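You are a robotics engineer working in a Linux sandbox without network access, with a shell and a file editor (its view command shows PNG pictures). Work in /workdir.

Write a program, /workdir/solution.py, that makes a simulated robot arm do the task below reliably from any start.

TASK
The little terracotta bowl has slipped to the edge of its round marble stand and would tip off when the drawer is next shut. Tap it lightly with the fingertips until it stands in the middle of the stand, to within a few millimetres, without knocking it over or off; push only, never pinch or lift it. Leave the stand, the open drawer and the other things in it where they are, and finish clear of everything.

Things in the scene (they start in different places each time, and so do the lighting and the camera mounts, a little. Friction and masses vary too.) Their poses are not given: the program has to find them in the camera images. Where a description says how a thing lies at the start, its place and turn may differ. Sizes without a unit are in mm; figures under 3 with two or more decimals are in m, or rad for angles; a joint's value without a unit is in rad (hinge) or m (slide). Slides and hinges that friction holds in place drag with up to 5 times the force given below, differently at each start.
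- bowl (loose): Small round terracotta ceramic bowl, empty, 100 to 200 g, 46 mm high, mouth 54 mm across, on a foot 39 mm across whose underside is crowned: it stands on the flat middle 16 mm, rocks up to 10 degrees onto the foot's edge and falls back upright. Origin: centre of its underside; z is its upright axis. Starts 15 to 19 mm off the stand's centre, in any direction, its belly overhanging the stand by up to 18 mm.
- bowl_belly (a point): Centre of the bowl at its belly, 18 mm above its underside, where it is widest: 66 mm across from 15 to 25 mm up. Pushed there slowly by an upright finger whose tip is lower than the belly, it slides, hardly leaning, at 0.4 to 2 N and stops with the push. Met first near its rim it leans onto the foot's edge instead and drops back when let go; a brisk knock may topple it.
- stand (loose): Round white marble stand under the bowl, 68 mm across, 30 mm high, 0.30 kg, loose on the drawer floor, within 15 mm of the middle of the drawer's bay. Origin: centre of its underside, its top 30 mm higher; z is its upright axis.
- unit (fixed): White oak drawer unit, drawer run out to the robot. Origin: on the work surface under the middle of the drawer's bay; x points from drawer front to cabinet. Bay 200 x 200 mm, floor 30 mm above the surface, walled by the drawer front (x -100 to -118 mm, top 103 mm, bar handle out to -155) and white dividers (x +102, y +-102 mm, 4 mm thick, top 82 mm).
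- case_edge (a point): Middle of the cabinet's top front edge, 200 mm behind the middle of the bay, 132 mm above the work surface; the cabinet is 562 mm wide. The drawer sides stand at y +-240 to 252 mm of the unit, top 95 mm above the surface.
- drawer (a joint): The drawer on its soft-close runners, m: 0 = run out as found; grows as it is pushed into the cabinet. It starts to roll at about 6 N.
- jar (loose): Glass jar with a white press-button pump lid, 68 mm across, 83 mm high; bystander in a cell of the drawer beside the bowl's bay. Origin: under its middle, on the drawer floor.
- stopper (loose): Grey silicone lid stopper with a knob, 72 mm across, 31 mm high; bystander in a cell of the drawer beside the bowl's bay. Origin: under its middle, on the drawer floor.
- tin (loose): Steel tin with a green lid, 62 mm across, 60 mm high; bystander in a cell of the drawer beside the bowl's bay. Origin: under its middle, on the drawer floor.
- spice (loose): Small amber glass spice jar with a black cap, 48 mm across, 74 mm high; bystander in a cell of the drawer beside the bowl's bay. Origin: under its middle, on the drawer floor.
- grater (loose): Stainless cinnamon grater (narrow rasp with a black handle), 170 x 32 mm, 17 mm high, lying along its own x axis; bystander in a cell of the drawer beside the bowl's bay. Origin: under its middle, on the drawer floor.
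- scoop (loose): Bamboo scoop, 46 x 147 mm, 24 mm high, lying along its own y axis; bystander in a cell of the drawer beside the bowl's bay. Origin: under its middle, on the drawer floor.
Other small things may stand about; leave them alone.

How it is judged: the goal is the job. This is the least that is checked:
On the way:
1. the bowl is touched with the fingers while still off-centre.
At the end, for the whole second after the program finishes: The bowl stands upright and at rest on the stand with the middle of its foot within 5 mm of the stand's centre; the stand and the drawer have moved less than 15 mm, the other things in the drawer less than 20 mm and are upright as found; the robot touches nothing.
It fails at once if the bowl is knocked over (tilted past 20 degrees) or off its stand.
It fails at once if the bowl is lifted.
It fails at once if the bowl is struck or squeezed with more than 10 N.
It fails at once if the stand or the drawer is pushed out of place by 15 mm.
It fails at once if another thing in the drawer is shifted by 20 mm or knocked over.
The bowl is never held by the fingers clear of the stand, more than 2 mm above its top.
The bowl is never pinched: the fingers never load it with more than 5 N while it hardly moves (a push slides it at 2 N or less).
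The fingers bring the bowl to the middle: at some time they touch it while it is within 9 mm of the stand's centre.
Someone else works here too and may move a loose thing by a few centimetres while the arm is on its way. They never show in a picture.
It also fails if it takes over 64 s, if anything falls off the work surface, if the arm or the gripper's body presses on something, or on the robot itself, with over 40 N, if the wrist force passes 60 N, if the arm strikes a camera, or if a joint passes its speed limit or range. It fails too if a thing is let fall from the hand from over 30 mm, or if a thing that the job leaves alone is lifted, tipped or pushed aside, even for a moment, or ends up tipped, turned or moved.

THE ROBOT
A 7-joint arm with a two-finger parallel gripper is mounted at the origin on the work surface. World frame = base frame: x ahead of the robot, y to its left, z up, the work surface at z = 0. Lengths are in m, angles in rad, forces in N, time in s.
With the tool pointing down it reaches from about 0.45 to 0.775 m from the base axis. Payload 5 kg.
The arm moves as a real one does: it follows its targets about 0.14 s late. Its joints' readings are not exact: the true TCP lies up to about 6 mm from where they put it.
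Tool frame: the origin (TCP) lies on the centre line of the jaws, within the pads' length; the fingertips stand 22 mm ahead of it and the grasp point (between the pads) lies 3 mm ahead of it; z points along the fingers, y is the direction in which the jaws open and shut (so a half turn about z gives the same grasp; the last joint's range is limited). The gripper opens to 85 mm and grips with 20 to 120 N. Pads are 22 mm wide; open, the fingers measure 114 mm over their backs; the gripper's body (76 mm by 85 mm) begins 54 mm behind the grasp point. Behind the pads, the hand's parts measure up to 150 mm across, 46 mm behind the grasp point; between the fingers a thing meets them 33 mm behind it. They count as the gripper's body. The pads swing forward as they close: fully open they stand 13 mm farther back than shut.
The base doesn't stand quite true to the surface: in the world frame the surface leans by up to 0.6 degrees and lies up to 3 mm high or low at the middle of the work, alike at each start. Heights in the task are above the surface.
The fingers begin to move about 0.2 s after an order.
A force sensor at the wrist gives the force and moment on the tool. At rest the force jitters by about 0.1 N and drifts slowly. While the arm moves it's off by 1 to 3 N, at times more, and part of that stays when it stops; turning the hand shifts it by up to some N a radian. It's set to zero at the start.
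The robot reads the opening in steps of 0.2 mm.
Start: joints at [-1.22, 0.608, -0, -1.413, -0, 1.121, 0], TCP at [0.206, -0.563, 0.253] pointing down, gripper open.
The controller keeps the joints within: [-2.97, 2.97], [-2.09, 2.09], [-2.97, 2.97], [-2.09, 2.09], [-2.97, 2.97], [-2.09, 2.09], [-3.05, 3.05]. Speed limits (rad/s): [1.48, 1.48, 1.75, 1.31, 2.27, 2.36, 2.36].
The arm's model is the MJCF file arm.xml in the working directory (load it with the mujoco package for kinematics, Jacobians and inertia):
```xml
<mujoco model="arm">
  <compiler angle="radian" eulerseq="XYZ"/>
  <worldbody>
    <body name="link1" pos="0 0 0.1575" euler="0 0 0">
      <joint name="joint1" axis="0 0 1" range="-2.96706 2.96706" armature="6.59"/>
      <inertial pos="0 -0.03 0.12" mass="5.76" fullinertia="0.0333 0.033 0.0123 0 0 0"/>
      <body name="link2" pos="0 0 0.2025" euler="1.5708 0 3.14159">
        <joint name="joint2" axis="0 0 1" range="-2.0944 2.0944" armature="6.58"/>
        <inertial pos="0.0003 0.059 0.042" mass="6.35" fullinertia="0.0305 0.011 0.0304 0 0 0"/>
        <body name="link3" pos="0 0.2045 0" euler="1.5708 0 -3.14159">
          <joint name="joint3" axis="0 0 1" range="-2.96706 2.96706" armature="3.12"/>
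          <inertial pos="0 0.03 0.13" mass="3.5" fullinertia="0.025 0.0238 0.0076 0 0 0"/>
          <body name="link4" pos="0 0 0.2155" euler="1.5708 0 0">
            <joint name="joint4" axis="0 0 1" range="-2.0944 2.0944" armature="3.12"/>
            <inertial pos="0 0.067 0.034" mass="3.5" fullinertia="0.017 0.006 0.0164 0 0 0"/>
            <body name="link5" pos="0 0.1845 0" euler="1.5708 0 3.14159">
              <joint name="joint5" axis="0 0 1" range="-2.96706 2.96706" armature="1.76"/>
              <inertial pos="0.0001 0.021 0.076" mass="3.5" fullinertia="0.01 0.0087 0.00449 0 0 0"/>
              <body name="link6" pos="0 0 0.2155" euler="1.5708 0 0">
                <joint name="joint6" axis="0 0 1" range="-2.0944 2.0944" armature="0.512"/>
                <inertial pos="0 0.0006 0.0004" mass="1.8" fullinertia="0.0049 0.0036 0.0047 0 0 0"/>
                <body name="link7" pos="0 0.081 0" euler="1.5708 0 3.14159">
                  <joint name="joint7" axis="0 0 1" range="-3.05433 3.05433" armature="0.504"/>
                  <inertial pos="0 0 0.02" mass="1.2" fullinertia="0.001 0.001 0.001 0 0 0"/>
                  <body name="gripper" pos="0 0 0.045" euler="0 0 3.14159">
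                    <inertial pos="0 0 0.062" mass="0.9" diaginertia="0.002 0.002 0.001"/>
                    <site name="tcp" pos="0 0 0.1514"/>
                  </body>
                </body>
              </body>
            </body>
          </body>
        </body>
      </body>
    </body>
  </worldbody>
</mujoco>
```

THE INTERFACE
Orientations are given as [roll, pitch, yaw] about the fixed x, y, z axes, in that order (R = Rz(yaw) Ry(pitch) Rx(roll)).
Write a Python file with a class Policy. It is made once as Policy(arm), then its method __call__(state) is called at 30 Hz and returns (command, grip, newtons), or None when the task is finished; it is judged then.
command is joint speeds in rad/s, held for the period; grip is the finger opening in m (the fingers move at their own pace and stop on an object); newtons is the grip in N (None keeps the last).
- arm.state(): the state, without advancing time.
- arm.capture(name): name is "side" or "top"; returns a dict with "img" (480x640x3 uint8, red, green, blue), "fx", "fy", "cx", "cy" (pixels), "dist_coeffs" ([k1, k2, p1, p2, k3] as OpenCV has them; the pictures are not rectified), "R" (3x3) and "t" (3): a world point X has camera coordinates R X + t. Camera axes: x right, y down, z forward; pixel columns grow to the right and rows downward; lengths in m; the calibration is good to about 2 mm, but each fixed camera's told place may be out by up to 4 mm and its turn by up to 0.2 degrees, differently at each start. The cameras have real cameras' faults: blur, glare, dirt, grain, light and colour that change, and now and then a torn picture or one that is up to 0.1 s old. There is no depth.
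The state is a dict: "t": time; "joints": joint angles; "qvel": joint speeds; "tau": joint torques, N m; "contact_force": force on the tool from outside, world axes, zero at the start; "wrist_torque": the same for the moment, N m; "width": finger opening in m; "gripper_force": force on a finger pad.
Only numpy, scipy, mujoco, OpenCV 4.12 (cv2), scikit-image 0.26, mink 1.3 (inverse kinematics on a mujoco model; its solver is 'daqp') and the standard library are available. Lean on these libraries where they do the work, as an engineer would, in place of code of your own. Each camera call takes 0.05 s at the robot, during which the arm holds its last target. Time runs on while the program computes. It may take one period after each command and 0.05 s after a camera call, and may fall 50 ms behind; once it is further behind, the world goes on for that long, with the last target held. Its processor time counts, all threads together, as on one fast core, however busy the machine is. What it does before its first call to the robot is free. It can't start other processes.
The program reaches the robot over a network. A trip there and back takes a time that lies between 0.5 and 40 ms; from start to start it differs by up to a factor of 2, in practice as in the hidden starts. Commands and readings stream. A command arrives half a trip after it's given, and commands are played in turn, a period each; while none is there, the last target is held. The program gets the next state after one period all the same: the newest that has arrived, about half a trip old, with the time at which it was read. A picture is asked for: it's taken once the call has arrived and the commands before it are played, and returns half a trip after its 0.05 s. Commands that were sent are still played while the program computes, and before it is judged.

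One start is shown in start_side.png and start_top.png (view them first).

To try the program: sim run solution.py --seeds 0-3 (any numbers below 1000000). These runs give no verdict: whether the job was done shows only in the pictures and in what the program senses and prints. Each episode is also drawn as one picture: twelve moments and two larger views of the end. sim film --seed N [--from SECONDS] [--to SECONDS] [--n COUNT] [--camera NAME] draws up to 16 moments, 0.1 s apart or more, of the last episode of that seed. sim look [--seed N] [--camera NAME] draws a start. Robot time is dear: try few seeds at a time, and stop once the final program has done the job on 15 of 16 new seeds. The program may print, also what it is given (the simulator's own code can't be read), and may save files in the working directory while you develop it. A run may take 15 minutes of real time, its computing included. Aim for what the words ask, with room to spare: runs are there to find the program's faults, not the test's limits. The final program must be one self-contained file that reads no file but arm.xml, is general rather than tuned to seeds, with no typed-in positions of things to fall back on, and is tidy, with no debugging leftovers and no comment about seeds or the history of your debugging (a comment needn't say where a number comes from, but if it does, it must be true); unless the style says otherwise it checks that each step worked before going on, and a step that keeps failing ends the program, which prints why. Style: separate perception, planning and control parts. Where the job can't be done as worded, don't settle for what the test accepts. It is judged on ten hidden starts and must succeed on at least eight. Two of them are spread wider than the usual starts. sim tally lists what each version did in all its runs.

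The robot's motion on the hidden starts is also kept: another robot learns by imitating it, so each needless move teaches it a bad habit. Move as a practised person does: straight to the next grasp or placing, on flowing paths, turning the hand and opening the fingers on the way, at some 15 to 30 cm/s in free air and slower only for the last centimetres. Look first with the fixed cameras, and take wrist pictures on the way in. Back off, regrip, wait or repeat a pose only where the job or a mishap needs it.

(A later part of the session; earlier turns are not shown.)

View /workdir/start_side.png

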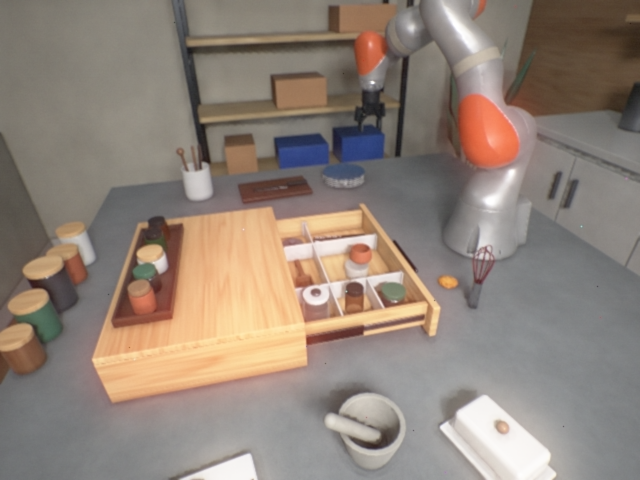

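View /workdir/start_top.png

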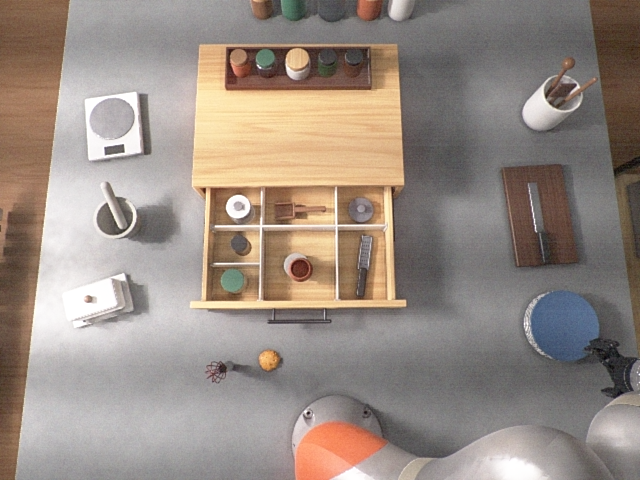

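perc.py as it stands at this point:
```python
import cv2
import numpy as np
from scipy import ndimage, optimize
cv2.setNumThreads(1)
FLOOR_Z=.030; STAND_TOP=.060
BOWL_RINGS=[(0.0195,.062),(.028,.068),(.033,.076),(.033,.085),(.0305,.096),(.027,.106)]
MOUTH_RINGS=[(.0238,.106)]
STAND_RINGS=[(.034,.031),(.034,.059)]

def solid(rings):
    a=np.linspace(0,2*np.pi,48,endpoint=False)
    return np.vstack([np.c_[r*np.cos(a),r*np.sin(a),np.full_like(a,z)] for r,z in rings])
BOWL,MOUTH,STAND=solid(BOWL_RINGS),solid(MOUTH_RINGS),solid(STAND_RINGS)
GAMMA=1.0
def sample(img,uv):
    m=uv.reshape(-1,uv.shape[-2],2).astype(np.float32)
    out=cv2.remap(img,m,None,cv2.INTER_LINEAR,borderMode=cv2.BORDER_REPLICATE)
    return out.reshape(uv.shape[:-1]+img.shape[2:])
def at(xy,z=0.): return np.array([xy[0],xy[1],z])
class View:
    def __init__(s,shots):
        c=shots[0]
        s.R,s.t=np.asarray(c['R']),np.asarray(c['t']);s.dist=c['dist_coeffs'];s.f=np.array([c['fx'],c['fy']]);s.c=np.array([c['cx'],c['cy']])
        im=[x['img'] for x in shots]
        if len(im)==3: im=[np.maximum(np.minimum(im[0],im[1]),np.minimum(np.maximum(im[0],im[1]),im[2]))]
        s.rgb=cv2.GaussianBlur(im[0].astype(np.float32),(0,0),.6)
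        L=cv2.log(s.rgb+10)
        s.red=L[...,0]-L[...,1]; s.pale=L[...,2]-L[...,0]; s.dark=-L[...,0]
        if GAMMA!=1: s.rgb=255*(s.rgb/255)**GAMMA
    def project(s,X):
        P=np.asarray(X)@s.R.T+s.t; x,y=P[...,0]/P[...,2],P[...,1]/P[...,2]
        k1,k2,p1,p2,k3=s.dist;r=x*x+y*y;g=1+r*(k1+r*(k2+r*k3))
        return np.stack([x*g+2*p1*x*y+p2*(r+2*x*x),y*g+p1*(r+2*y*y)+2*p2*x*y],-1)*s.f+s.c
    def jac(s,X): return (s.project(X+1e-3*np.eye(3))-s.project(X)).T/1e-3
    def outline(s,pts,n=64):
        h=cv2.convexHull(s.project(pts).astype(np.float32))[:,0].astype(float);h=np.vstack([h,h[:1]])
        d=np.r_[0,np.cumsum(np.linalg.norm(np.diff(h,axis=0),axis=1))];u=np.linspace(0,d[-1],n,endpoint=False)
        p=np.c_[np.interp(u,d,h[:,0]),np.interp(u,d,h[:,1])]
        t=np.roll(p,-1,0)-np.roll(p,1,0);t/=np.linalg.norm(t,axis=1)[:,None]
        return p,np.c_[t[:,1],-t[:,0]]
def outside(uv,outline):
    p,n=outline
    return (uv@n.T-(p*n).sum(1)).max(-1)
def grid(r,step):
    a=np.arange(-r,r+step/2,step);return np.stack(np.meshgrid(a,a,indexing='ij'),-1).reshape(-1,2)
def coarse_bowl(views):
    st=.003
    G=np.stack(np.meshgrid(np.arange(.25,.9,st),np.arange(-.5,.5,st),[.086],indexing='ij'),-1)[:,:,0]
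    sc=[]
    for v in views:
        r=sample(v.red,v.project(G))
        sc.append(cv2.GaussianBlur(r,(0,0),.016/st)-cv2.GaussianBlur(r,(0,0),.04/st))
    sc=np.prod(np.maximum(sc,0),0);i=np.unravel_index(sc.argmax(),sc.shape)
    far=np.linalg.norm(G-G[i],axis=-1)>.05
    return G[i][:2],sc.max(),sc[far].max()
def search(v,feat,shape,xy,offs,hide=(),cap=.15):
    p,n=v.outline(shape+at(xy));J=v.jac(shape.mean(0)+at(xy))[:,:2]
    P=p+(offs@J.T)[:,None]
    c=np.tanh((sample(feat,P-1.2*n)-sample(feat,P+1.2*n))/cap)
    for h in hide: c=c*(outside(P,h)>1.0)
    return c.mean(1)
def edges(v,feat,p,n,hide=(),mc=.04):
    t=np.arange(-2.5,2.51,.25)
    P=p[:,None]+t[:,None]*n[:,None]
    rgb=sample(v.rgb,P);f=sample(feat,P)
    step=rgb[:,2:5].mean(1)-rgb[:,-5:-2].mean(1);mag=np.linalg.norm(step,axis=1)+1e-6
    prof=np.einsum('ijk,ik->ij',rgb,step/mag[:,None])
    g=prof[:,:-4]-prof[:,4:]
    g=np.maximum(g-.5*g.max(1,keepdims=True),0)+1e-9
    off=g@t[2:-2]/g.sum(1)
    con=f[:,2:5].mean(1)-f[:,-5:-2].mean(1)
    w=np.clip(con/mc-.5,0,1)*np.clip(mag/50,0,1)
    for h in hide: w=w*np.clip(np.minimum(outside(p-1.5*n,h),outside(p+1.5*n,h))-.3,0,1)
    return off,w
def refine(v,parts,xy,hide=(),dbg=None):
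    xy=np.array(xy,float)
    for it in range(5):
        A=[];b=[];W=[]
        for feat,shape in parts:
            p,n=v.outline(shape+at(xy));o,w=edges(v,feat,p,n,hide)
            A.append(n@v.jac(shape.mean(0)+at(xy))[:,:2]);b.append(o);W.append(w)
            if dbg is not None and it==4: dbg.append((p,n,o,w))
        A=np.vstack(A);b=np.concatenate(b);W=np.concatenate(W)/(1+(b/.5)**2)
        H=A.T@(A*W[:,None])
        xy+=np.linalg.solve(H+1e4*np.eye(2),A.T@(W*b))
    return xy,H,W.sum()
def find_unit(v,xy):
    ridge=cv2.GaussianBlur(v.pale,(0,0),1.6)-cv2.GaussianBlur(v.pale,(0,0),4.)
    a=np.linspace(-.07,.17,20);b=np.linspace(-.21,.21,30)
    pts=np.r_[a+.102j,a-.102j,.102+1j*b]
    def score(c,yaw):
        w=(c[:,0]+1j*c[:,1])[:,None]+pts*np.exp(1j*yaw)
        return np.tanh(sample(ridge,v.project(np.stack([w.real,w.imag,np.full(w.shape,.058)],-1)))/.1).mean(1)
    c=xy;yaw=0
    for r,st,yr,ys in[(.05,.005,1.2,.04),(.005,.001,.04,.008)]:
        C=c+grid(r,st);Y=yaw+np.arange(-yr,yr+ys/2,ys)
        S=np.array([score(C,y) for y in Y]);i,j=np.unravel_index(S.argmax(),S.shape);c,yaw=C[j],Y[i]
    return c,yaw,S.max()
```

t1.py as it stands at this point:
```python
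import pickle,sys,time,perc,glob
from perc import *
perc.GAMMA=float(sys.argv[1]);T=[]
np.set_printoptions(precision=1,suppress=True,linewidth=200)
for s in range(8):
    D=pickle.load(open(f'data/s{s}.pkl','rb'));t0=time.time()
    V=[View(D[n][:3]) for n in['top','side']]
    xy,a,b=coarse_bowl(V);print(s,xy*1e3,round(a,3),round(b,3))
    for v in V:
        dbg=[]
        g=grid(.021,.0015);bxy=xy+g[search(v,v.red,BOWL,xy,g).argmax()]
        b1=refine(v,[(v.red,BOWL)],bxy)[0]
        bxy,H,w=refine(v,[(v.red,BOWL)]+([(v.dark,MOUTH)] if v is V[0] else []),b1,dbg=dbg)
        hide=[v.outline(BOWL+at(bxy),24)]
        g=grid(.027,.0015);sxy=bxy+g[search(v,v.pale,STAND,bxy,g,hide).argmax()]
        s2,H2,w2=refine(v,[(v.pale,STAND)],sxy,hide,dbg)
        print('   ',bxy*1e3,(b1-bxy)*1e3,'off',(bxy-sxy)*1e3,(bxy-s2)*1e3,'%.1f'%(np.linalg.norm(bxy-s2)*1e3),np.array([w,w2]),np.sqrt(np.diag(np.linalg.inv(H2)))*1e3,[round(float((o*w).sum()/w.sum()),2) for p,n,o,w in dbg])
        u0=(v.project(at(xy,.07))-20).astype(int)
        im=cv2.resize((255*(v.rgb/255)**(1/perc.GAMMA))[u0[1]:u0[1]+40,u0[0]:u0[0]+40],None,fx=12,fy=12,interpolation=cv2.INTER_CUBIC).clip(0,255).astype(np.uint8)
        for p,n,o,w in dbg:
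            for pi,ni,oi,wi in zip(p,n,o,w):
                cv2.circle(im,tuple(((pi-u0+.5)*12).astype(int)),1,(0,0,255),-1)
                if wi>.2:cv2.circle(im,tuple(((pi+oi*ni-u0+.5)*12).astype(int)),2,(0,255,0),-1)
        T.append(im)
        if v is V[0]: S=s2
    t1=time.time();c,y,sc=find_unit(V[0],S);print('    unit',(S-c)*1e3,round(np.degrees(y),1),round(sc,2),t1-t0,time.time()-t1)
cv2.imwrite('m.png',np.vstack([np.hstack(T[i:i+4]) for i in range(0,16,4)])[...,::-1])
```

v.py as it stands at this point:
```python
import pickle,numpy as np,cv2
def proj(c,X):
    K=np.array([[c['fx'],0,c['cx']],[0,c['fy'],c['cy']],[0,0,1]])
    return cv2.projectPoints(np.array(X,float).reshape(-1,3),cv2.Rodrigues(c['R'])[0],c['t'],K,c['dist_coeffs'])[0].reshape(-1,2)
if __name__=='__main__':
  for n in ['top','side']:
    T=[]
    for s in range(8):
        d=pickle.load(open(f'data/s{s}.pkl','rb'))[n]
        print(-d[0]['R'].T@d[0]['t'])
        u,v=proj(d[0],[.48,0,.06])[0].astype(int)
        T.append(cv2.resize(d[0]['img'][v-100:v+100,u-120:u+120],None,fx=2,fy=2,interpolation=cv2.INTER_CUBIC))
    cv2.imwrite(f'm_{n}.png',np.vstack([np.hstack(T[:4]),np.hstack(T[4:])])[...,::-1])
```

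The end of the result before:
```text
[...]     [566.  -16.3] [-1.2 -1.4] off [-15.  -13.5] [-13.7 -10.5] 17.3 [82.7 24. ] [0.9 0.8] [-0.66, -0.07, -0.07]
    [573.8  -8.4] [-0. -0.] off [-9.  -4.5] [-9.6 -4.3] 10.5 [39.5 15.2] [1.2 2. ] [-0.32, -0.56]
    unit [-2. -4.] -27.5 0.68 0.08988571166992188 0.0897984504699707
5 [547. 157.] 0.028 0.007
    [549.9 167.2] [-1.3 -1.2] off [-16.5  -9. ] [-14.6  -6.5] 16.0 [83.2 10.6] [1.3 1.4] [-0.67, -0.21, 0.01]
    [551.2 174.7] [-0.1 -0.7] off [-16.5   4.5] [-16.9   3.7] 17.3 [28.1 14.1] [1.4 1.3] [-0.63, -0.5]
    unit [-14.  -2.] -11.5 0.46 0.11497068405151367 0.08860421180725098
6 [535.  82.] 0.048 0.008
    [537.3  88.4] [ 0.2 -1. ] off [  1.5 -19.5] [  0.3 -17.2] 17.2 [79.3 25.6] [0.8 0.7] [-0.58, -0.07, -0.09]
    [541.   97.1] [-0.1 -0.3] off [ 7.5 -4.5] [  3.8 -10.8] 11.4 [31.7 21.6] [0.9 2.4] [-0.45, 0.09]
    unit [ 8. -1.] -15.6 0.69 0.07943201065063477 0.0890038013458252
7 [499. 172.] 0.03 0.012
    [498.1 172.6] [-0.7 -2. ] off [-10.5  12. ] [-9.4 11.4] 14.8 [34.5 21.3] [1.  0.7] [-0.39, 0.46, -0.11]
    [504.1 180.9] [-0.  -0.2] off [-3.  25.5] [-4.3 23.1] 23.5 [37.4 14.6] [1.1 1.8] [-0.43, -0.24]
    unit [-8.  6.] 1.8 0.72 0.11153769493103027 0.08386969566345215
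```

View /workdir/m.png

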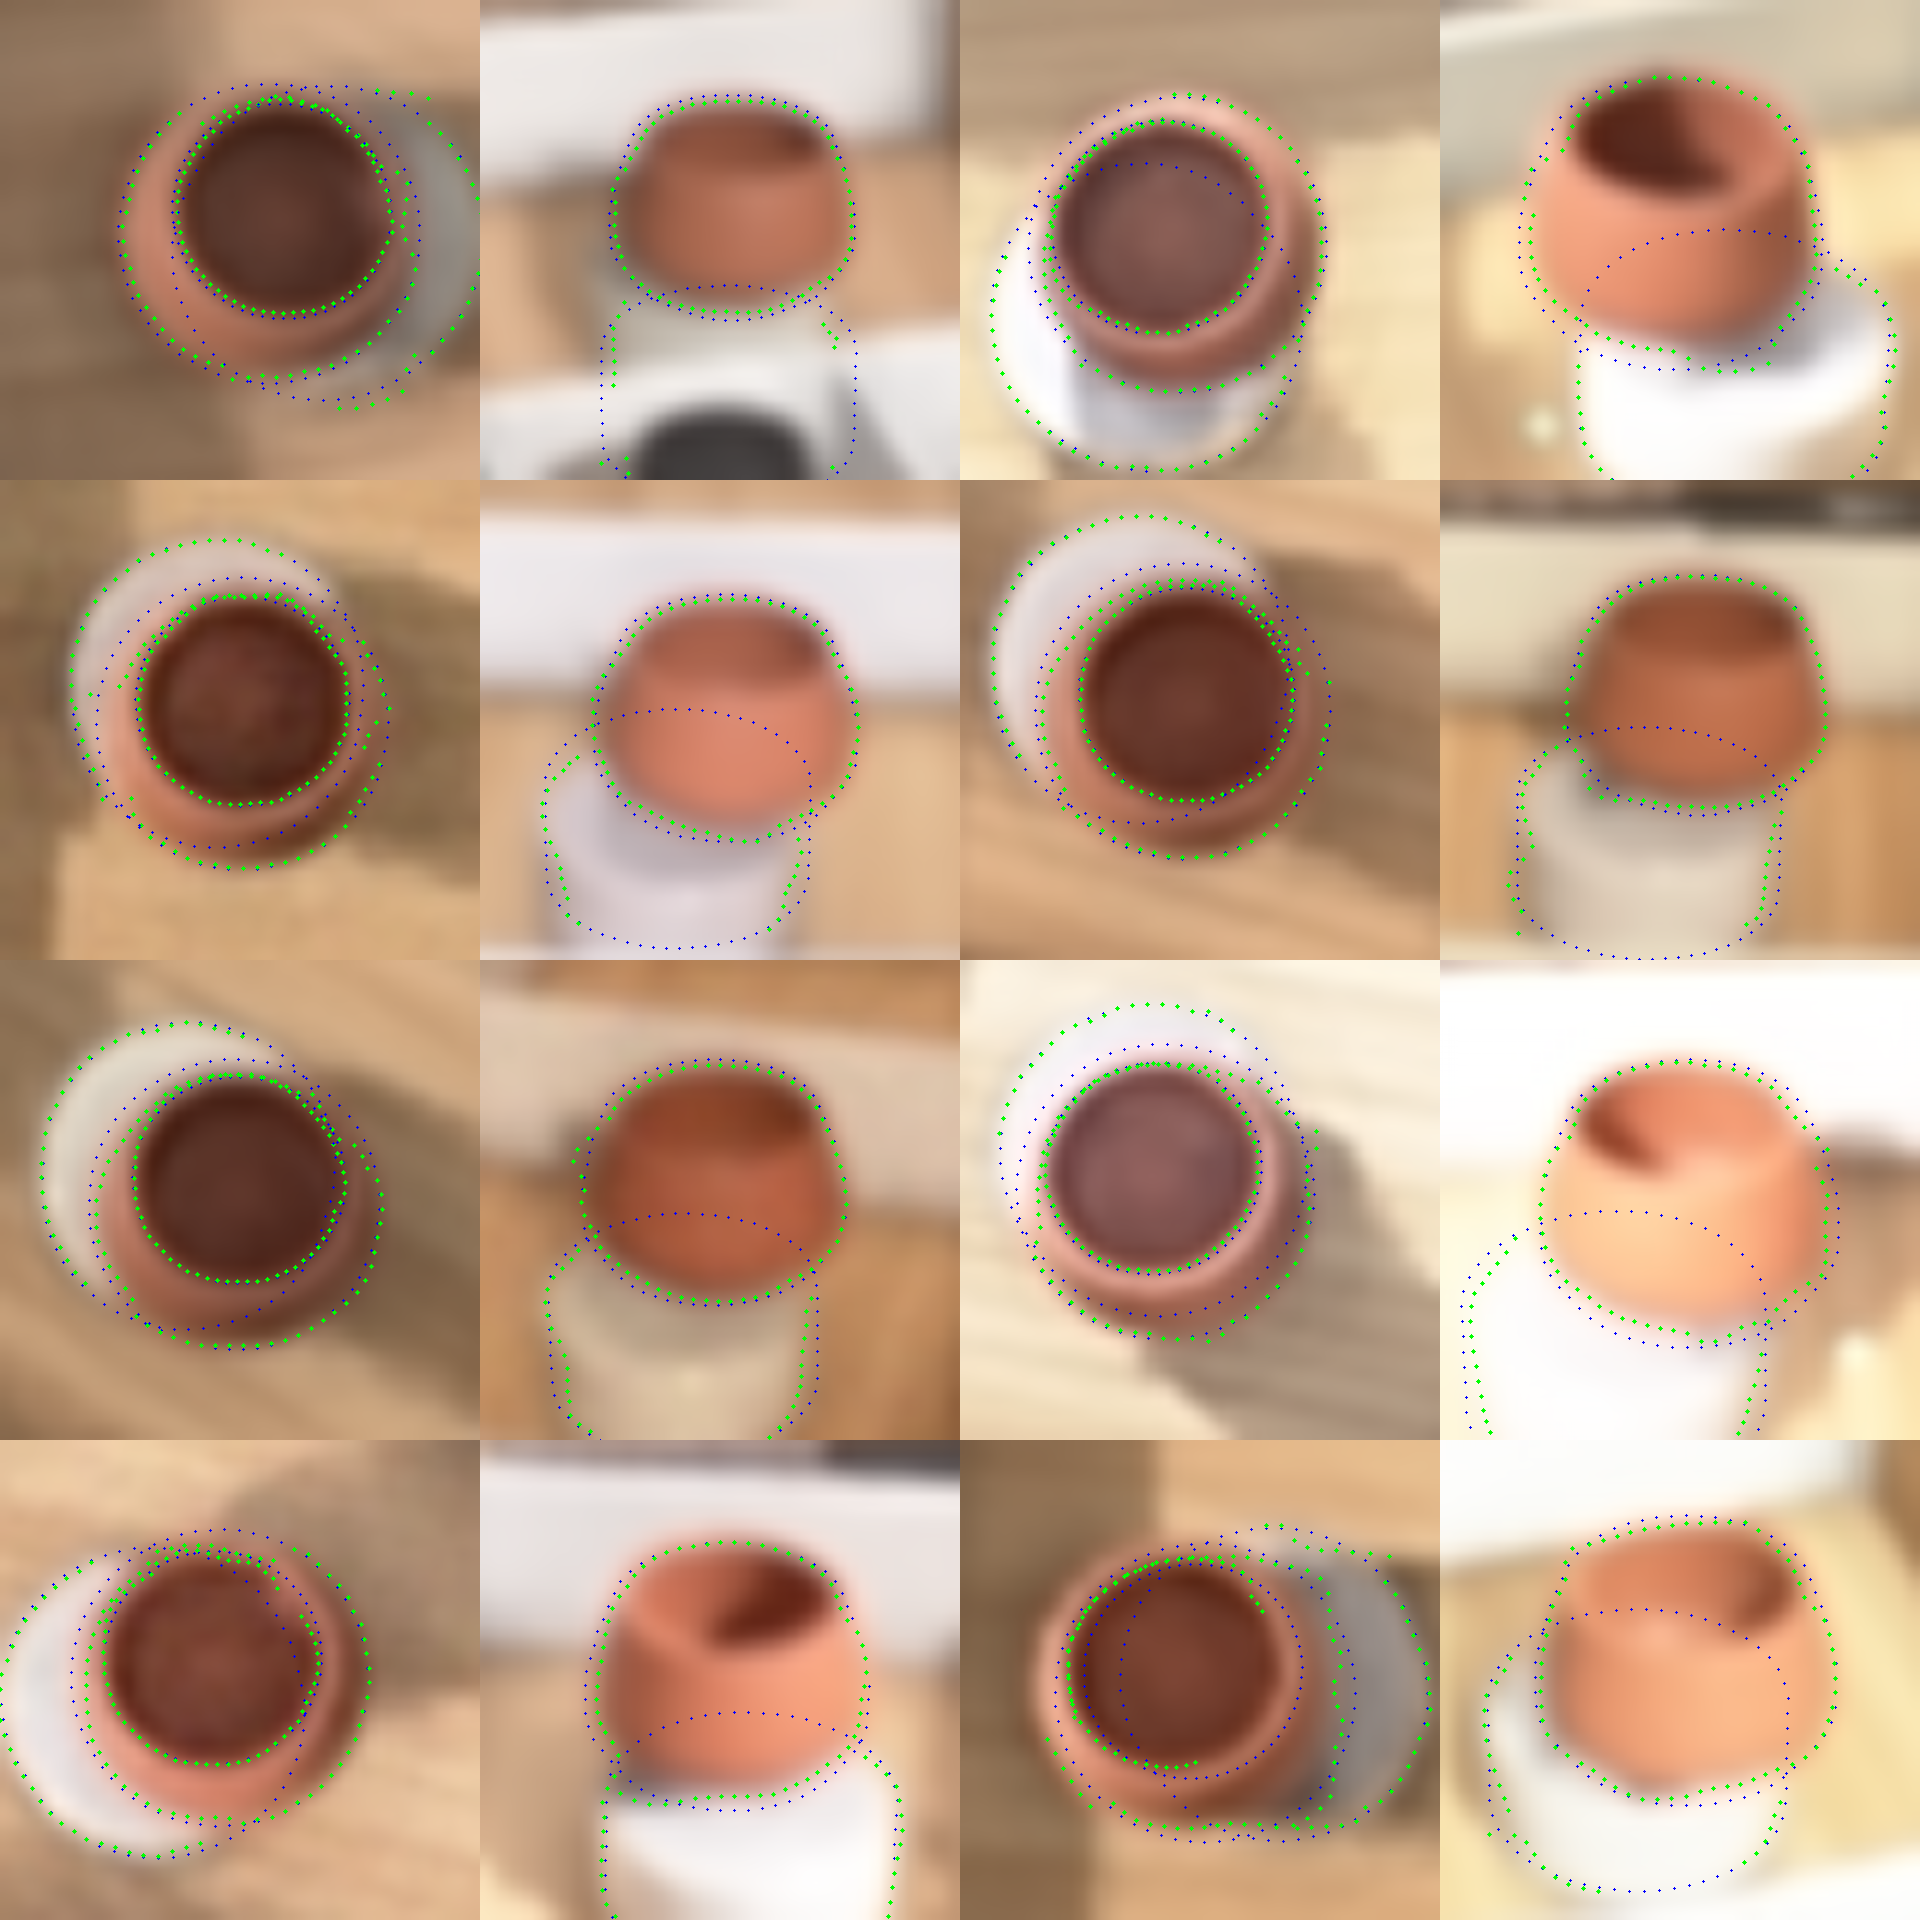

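```bash
cd /workdir; python - <<'E'
s=open('perc.py').read()
a=s.index('def edges');b=s.index('def refine')
s=s[:a]+'''RED,PALE,DARK=np.array([1.,-1,0]),np.array([-1.,0,1]),np.array([-1.,0,0])
def edges(v,cue,p,n,hide=(),mc=.05):
    reach=1.5 if cue is DARK else 2.5
    t=np.arange(-reach,reach+.01,.25)
    rgb=sample(v.raw,p[:,None]+t[:,None]*n[:,None])+10
    rgb=(np.roll(rgb,1,0)+2*rgb+np.roll(rgb,-1,0))/4
    prof=(rgb/rgb.mean(1,keepdims=True))@cue
    g=prof[:,:-4]-prof[:,4:]
    con=g.max(1)
    g=np.maximum(g-.5*con[:,None],0)+1e-9
    off=g@t[2:-2]/g.sum(1)
    w=np.clip(con/mc-.3,0,1)
    for h in hide: w=w*np.clip(np.minimum(outside(p-1.5*n,h),outside(p+1.5*n,h))-.3,0,1)
    return off,w
'''+s[b:]
s=s.replace("        if GAMMA!=1: s.rgb=255*(s.rgb/255)**GAMMA","        s.raw=255*(im[0].astype(np.float32)/255)**GAMMA")
open('perc.py','w').write(s)
s=open('t1.py').read()
s=s.replace("bxy=xy+g[search(v,v.red,BOWL,xy,g).argmax()]","bxy=xy+g[(search(v,v.red,BOWL,xy,g)+(search(v,v.dark,MOUTH,xy,g,cap=.5) if v is V[0] else 0)).argmax()]")
s=s.replace("[(v.red,BOWL)]+([(v.dark,MOUTH)] if v is V[0] else []),b1","[(DARK,MOUTH)] if v is V[0] else [(RED,BOWL)],bxy").replace("(v.red,BOWL)","(RED,BOWL)").replace("(v.pale,STAND)]","(PALE,STAND)]").replace("v.rgb","v.raw").replace("at(xy,.07)","at(xy,.062)")
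open('t1.py','w').write(s)
E
python t1.py 2.2 | grep off; python t1.py 1|grep off
```

View /workdir/m.png

```text
    [ 534.2 -121. ] [ 0.6 -0.4] off [-4.5 19.5] [-4.3 16.8] 17.4 [57.2 23.5] [0.9 0.7] [-0.08, 0.02]
    [ 531.5 -116.6] [0. 0.] off [-12. -27.] [-11.9 -44.9] 46.4 [52.9 11.1] [1.4 2.7] [-0.2, 0.53]
    [491.3 205.9] [-1.5 -0.6] off [ 12. -15.] [  8.2 -13.9] 16.2 [60.2 19.5] [0.9 0.9] [-0.02, -0.17]
    [494.7 202.2] [0. 0.] off [ 10.5 -10.5] [10.9 -7.4] 13.2 [52.4 25.1] [0.8 1.2] [-0.1, -0.31]
    [542.3  15.8] [-0.1 -0.2] off [-18.  -6.] [-14.8  -3.7] 15.2 [60.  19.9] [0.8 1.1] [-0.0, 0.02]
    [544.9  23.7] [0. 0.] off [-13.5   3. ] [-11.7   7.8] 14.0 [54.  13.4] [1.1 3.6] [-0.19, -0.57]
    [494.5 -10.6] [-0.5  0.1] off [-18. -12.] [-14.5  -8. ] 16.5 [58.8 26.7] [0.8 0.8] [0.04, 0.0]
    [492.6 -10.6] [0. 0.] off [-12.   -1.5] [-11.8   0.4] 11.8 [57.2 14.8] [1.1 3.1] [-0.01, -0.5]
    [566.1 -15.9] [-0.6 -0.8] off [-15. -12.] [-13.   -9.2] 16.0 [55.2 25. ] [0.9 0.8] [0.08, -0.02]
    [572.4 -10.3] [0. 0.] off [-10.5  -6. ] [-10.4  -6.1] 12.1 [57.5 21.8] [1.  1.7] [-0.09, -0.47]
    [549.8 167.4] [-0.6  0. ] off [-16.5  -7.5] [-15.2  -5.9] 16.3 [58.7 18.3] [0.8 1.3] [-0.14, 0.04]
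    [551.6 171.8] [0. 0.] off [-16.5  -0. ] [-14.1   1.4] 14.1 [31.8 24.2] [0.8 1.2] [-0.55, -0.45]
    [536.4  88.7] [ 0.7 -0.6] off [  0.  -19.5] [ -1.2 -16.1] 16.2 [57.8 24.7] [0.9 0.7] [-0.1, -0.08]
    [538.8  92.2] [0. 0.] off [  3. -12.] [  2.4 -11.4] 11.7 [55.1 20.1] [0.9 2.1] [-0.07, -0.36]
    [498.8 176.8] [0.1 0. ] off [-9.  16.5] [-9.1 14.3] 17.0 [55.2 24.7] [0.8 0.8] [-0.17, 0.09]
    [503.  179.3] [0. 0.] off [-4.5 22.5] [-4.5 22.5] 22.9 [46.9 16.2] [1.  1.7] [-0.21, -0.31]
    [ 534.  -121.2] [0.6 1.3] off [-4.5 19.5] [-4.1 17.1] 17.6 [52. 24.] [0.9 0.7] [-0.23, -0.04]
    [ 531.9 -114.6] [0. 0.] off [-12. -27.] [-10.6 -41.5] 42.8 [20.7 17.8] [1.5 1.7] [-0.73, 0.24]
    [491.1 205.8] [0.2 0. ] off [ 12. -15.] [  9.6 -13.9] 16.9 [58.  23.5] [0.8 0.8] [-0.13, -0.09]
    [496.  203.7] [0. 0.] off [12.  -7.5] [12.3 -7.8] 14.6 [29.5 25.8] [0.7 1.3] [-0.6, -0.15]
    [542.2  15.7] [0.1 0.1] off [-18.  -6.] [-15.4  -4.5] 16.1 [57.6 21.9] [0.8 1. ] [-0.14, 0.01]
    [545.7  27.5] [0. 0.] off [-12.   9.] [-11.7   9.6] 15.1 [27.4 12.7] [1.2 4. ] [-0.62, -0.5]
    [494.3 -10.8] [ 0.3 -0.3] off [-18. -12.] [-15.4  -9.1] 17.9 [58.2 28. ] [0.8 0.7] [-0.12, 0.0]
    [493.1  -7.6] [0. 0.] off [-13.5  -1.5] [-12.    1.6] 12.1 [30.3 15.2] [1.2 3.2] [-0.55, -0.46]
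    [565.9 -16.3] [-0.5 -0.9] off [-15.  -13.5] [-13.9 -10.6] 17.5 [57.7 26.7] [0.9 0.7] [-0.09, -0.02]
    [572.8  -7.1] [0. 0.] off [-10.5  -1.5] [-10.8  -4.2] 11.6 [27.5 21.1] [1.1 1.8] [-0.62, -0.38]
    [549.8 167.3] [-0.   0.5] off [-16.5  -9. ] [-15.3  -6.6] 16.7 [52.9 12.3] [1.1 1.3] [-0.23, 0.05]
    [551.2 172.6] [0. 0.] off [-16.5   3. ] [-16.3   2.4] 16.5 [26.1 16.6] [1.2 1.3] [-0.68, -0.41]
    [536.5  88.6] [ 0.8 -0.5] off [  0.  -19.5] [ -0.7 -17.2] 17.2 [51.9 28.2] [0.8 0.7] [-0.23, -0.03]
    [539.6  94.4] [0. 0.] off [  4.5 -10.5] [  2.6 -12.4] 12.7 [31.4 24. ] [0.9 2.5] [-0.55, -0.16]
    [498.8 176.7] [0.1 1.3] off [-9.  16.5] [-9.1 15.4] 17.9 [48.  27.8] [0.8 0.7] [-0.29, 0.02]
    [503.2 179.6] [0. 0.] off [-4.5 22.5] [-5.2 22. ] 22.6 [33.5 16.4] [1.  1.8] [-0.52, -0.24]
```

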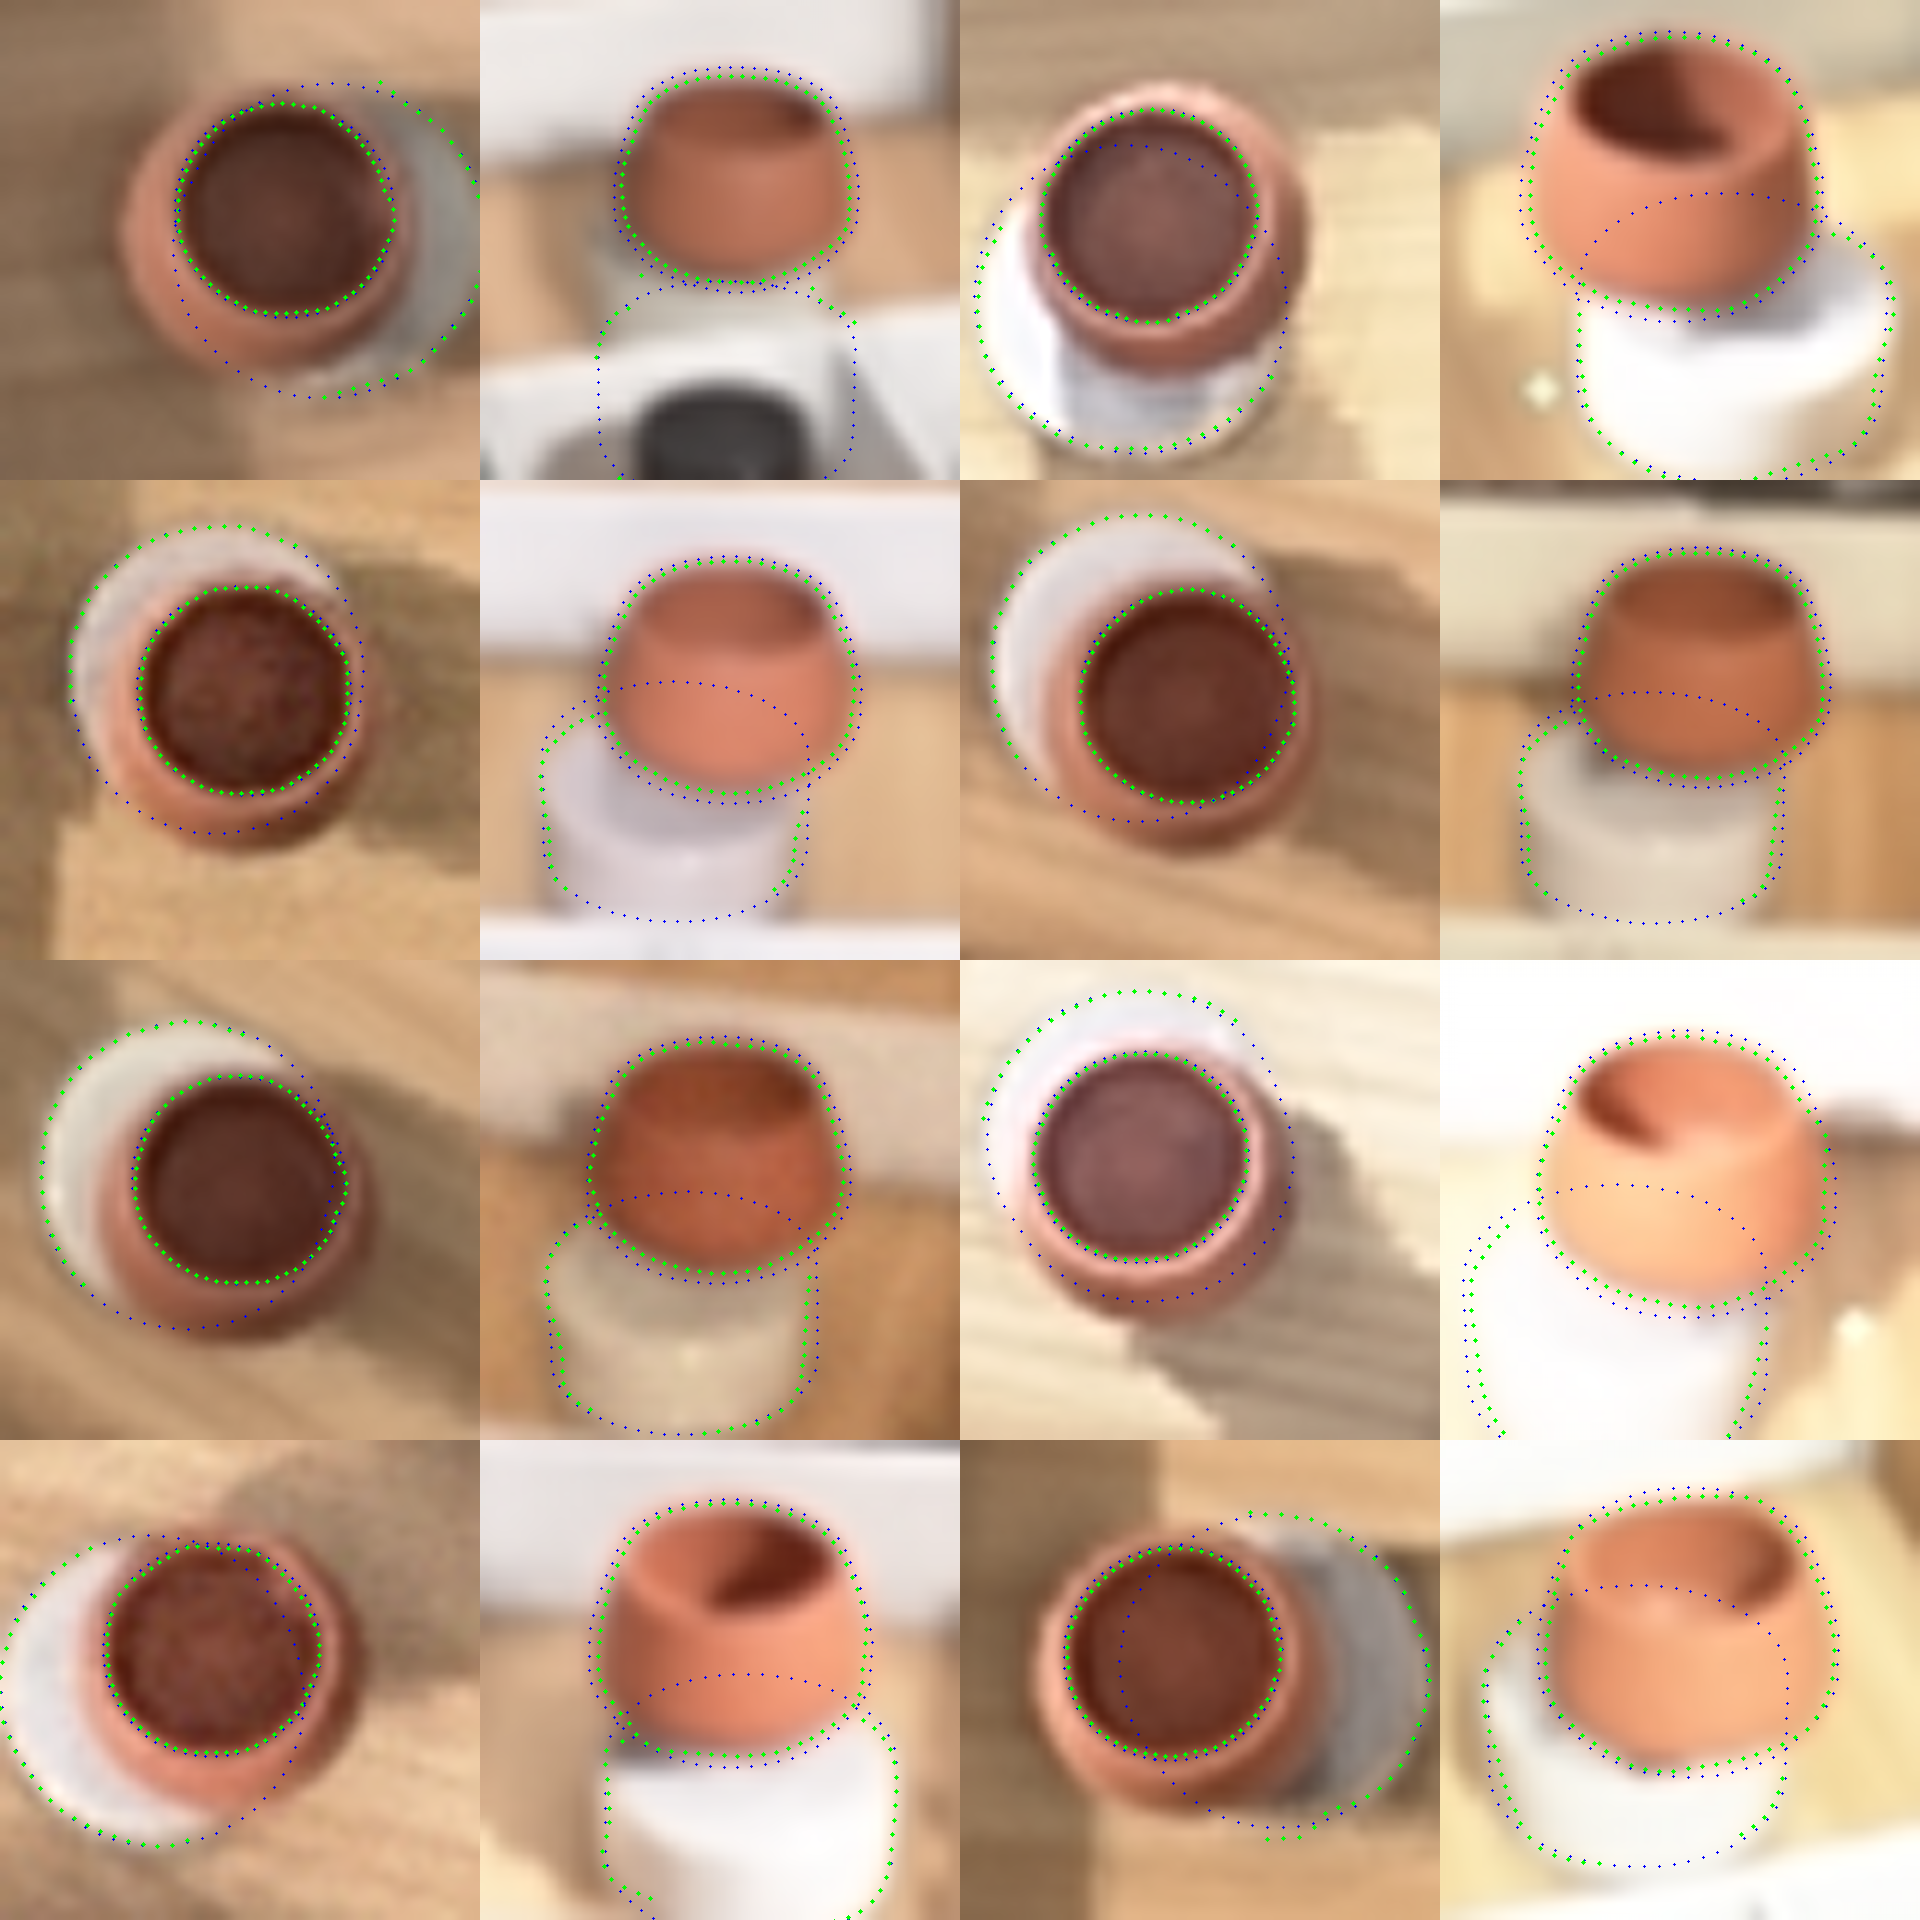

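```bash
cd /workdir; cat > t2.py <<'E'
import pickle,sys,perc
from perc import *
np.set_printoptions(precision=1,suppress=True,linewidth=200)
for gam in [1,1.6,2.2]:
  perc.GAMMA=gam
  S=[]
  for s in range(8):
    D=pickle.load(open(f'data/s{s}.pkl','rb'))
    V=[View(D[n][:3]) for n in['top','side']];xy=coarse_bowl(V)[0];v=V[0]
    g=grid(.021,.0015);b=xy+g[(search(v,v.red,BOWL,xy,g)+search(v,v.dark,MOUTH,xy,g,cap=.5)).argmax()];b=refine(v,[(DARK,MOUTH)],b)[0]
    hide=[v.outline(BOWL+at(b),24)];g=grid(.027,.0015);st=refine(v,[(PALE,STAND)],b+g[search(v,v.pale,STAND,b,g,hide).argmax()],hide)[0]
    v=V[1];bs=refine(v,[(RED,BOWL)],xy+g[search(v,v.red,BOWL,xy,g).argmax()])[0]
    S.append((V,np.r_[b,st,bs-b]*1e3))
  p0=np.array([19.5,27,32.5,32.5,30,26.5,23.5,32,33,33.5,33]);x=np.r_[p0,np.concatenate([s[1] for s in S])]
  def shapes(x):
    p=x[:11]/1e3
    return solid(zip(p[:6],[.062,.068,.076,.085,.096,.106])),solid([(p[6],.106)]),solid(zip(p[7:],[.030,.045,.056,.060]))
  def items(x):
    B,M,T=shapes(x)
    for i,(V,_) in enumerate(S):
        b,st,d=x[11+6*i:17+6*i].reshape(3,2)/1e3
        yield V[0],DARK,M+at(b),None
        yield V[0],PALE,T+at(st),B+at(b)
        yield V[1],RED,B+at(b+d),None
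        yield V[1],PALE,T+at(st+d),B+at(b+d)
  for it in range(4):
    E=[]
    for v,c,P,h in items(x):
        p,n=v.outline(P);o,w=edges(v,c,p,n,[] if h is None else[v.outline(h)]);E.append((p+o[:,None]*n,n,np.sqrt(w)))
    def res(x): return np.concatenate([w*((v.project(P)@n.T).max(0)-(e*n).sum(1)) for (v,c,P,h),(e,n,w) in zip(items(x),E)]+[(x[:11]-p0)*.1])
    r=optimize.least_squares(res,x,loss='cauchy',f_scale=.3,max_nfev=15);x=r.x
  o=x[11:].reshape(-1,6);print(gam,x[:11],r.cost);print(np.c_[o[:,:2]-o[:,2:4],np.linalg.norm(o[:,:2]-o[:,2:4],axis=1),o[:,4:]])
E
python t2.py
```

```text
1 [13.7 24.2 31.3 31.3 29.3 24.6 23.3 28.8 33.1 33.5 34.2] 22.48595159209551
[[ -3.   16.9  17.2  -1.7   7.7]
 [ 10.9 -12.6  16.6   4.7  -1.9]
 [-15.1  -4.3  15.7   3.5  10.8]
 [-15.   -9.2  17.6  -0.8   3.3]
 [-13.  -11.   17.1   7.1   8.3]
 [-15.6  -4.4  16.2   2.1   4.6]
 [  1.2 -17.3  17.4   2.6   6. ]
 [ -6.7  17.4  18.6   4.6   4.1]]
1.6 [15.6 24.8 31.8 31.6 29.7 26.4 23.5 28.5 32.6 33.5 33.8] 24.524453749288515
[[ -3.1  17.1  17.4  -1.8   7.1]
 [ 10.6 -12.6  16.5   4.5  -2.3]
 [-15.1  -4.2  15.6   3.3  10.4]
 [-14.9  -8.9  17.4  -1.    3. ]
 [-13.  -10.6  16.7   6.9   8. ]
 [-15.7  -4.6  16.3   2.2   4.4]
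 [  1.1 -17.2  17.2   2.5   5.6]
 [ -6.5  17.4  18.6   4.7   4.3]]
2.2 [17.5 25.9 32.3 31.7 29.9 27.5 23.6 28.1 32.  33.  33.5] 29.165835500670823
[[ -3.4  17.2  17.6  -2.1   6.1]
 [ 10.6 -12.6  16.4   4.3  -2.5]
 [-15.1  -4.1  15.6   2.9   9.5]
 [-14.9  -8.6  17.2  -1.5   2. ]
 [-12.9 -10.3  16.5   6.6   7.3]
 [-16.1  -4.9  16.8   2.1   3.5]
 [  1.1 -17.2  17.2   2.5   5.2]
 [ -6.9  16.8  18.2   4.4   3.9]]
```

```bash
cd /workdir; sed -i 's/^BOWL_RINGS=.*/BOWL_RINGS=[(.014,.062),(.0242,.068),(.0313,.076),(.0313,.085),(.0293,.096),(.0246,.106)]/; s/^MOUTH_RINGS=.*/MOUTH_RINGS=[(.0233,.106)]/; s/^STAND_RINGS=.*/STAND_RINGS=[(.029,.030),(.033,.045),(.034,.060)]/' perc.py
cp perc.py exp.py; cat >> exp.py <<'E'
import mujoco,mink,pickle
DT=1/30
class Policy:
    def __init__(s,arm):
        s.arm=arm;s.m=mujoco.MjModel.from_xml_path('arm.xml');s.c=mink.Configuration(s.m);s.c2=mink.Configuration(s.m)
        s.task=mink.FrameTask('tcp','site',1.,.5);s.post=mink.PostureTask(s.m,np.array([0,0,.05,0,0,0,0]));s.post.set_target(np.zeros(7))
        s.g=s.run();s.log=[];s.pics=[]
    def fk(s,q):
        s.c2.update(q);T=s.c2.get_transform_frame_to_world('tcp','site');R=T.rotation().as_matrix()
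        return np.r_[T.translation()+.022*R[:,2],np.arctan2(R[1,0],R[0,0])]
    def __call__(s,st):
        s.st=st;c=next(s.g,None);s.log.append(np.r_[st['t'],s.p,s.fk(st['joints']),st['contact_force'],st['wrist_torque'],st['width']]);return c
    def step(s,p):
        s.p=p
        s.task.set_target(mink.SE3.from_rotation_and_translation(mink.SO3.from_rpy_radians(np.pi,0,p[3]),p[:3]+[0,0,.022]))
        q=s.c.q
        for i in range(2): s.c.integrate_inplace(mink.solve_ik(s.c,[s.task,s.post],DT,'daqp',1e-6),DT)
        return (s.c.q-q)/DT,.004,20
    def move(s,b,T,polar=False):
        a=s.p.copy();b=np.array(b)
        if polar:
            for x in(a,b):x[:2]=np.hypot(*x[:2]),np.arctan2(x[1],x[0])
        for u in np.linspace(0,1,int(T*30)+1)[1:]:
            p=a+(b-a)*(3*u*u-2*u**3)
            if polar:p[:2]=p[0]*np.cos(p[1]),p[0]*np.sin(p[1]);p[2]=a[2]+(b-a)[2]*(3*u*u-2*u**3)**6
            yield s.step(p)
    def pic(s,tag,n='side',k=1):
        r=[s.arm.capture(n) for i in range(k)];s.pics.append((tag,n,r,s.fk(s.arm.state()['joints'])));return r
    def run(s):
        s.c.update(s.st['joints']);s.p=s.fk(s.st['joints'])
        V=[View(s.pic('start',n,3)) for n in['top','side']];xy=coarse_bowl(V)[0];v=V[0]
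        g=grid(.021,.0015);b=xy+g[(search(v,v.red,BOWL,xy,g)+search(v,v.dark,MOUTH,xy,g,cap=.5)).argmax()];b=refine(v,[(DARK,MOUTH)],b)[0]
        hide=[v.outline(BOWL+at(b),24)];g=grid(.027,.0015);st=refine(v,[(PALE,STAND)],b+g[search(v,v.pale,STAND,b,g,hide).argmax()],hide)[0]
        L=np.linalg.norm(st-b);d=(st-b)/L;y0=s.p[3]+1.22+np.arctan2(b[1],b[0]);yaw=y0+(np.arctan2(d[1],d[0])-y0+np.pi/2)%np.pi-np.pi/2
        e=b-d*.056;print(b,(b-st)*1e3)
        yield from s.move([*e,.125,yaw],3.5,True);yield from s.move(s.p,.3);s.pic('hover');s.pic('hover','top')
        yield from s.move([*e,.066,yaw],1.2);yield from s.move(s.p,.3);s.pic('low')
        yield from s.move([*(e+d*.020),.066,yaw],1.8);yield from s.move(s.p,.3);s.pic('mid')
        yield from s.move([*(e+d*(.012+L)),.066,yaw],1);yield from s.move(s.p,.3);s.pic('end')
        yield from s.move([*(e+d*(L)),.066,yaw],.5);yield from s.move([*(e+d*L),.16,yaw],.8);s.pic('up')
        yield from s.move([b[0],b[1]-.16,.2,yaw],1.2);yield from s.move(s.p,.2)
        v=View(s.pic('fin','top',3));s.pic('fin','side',3)
        g=grid(.021,.0015);b2=st+g[(search(v,v.red,BOWL,st,g)+search(v,v.dark,MOUTH,st,g,cap=.5)).argmax()];b2=refine(v,[(DARK,MOUTH)],b2)[0]
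        print('err along/across',(b2-st)@d*1e3,(b2-st)@[-d[1],d[0]]*1e3)
        n='data/e_%d.pkl'%int(abs(v.t[0])*1e7);print(n)
        pickle.dump(dict(log=np.array(s.log),pics=s.pics,b=b,st=st,b2=b2),open('/workdir/'+n,'wb'))
E
sim run exp.py --seeds 0-3; ls pics
```

```text
seed 0: ran (13.7 s, 0.07 s of it while the program computed)
  peaks (forces smoothed over 0.04 s; joint_speed as a share of its limit): {'wrist_N': 1.4, 'joint_speed': 0.32}
  printed:
    [ 0.53391891 -0.12107072] [-3.04771401 17.23233112]
    err along/across 2.057764024605139 2.3199552259695566
    data/e_315094.pkl
seed 1: ran (13.68 s, 0.07 s of it while the program computed)
  peaks (forces smoothed over 0.04 s; joint_speed as a share of its limit): {'wrist_N': 1.32, 'joint_speed': 0.44}
  printed:
    [0.49112598 0.20573505] [ 11.86488653 -12.85599312]
    err along/across 0.753530577982321 2.9542930719328004
    data/e_535303.pkl
seed 2: ran (13.68 s, 0.07 s of it while the program computed)
  peaks (forces smoothed over 0.04 s; joint_speed as a share of its limit): {'wrist_N': 1.32, 'joint_speed': 0.35}
  printed:
    [0.54215377 0.01574988] [-15.20817496  -4.43996201]
    err along/across 7.917103872269673 -2.970397065561408
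    data/e_796212.pkl
seed 3: ran (13.69 s, 0.07 s of it while the program computed)
  peaks (forces smoothed over 0.04 s; joint_speed as a share of its limit): {'wrist_N': 1.3, 'joint_speed': 0.33}
  printed:
    [ 0.49410349 -0.01077906] [-15.18772932  -9.51934045]
    err along/across 1.6594133245641873 -0.1761981118510332
    data/e_331443.pkl
seed 0 drawn, picture: /workdir/pics/film_12_0.png
seed 1 drawn, picture: /workdir/pics/film_12_1.png
seed 2 drawn, picture: /workdir/pics/film_12_2.png
seed 3 drawn, picture: /workdir/pics/film_12_3.png
4 run
film_12_0.png
film_12_1.png
film_12_2.png
film_12_3.png
```

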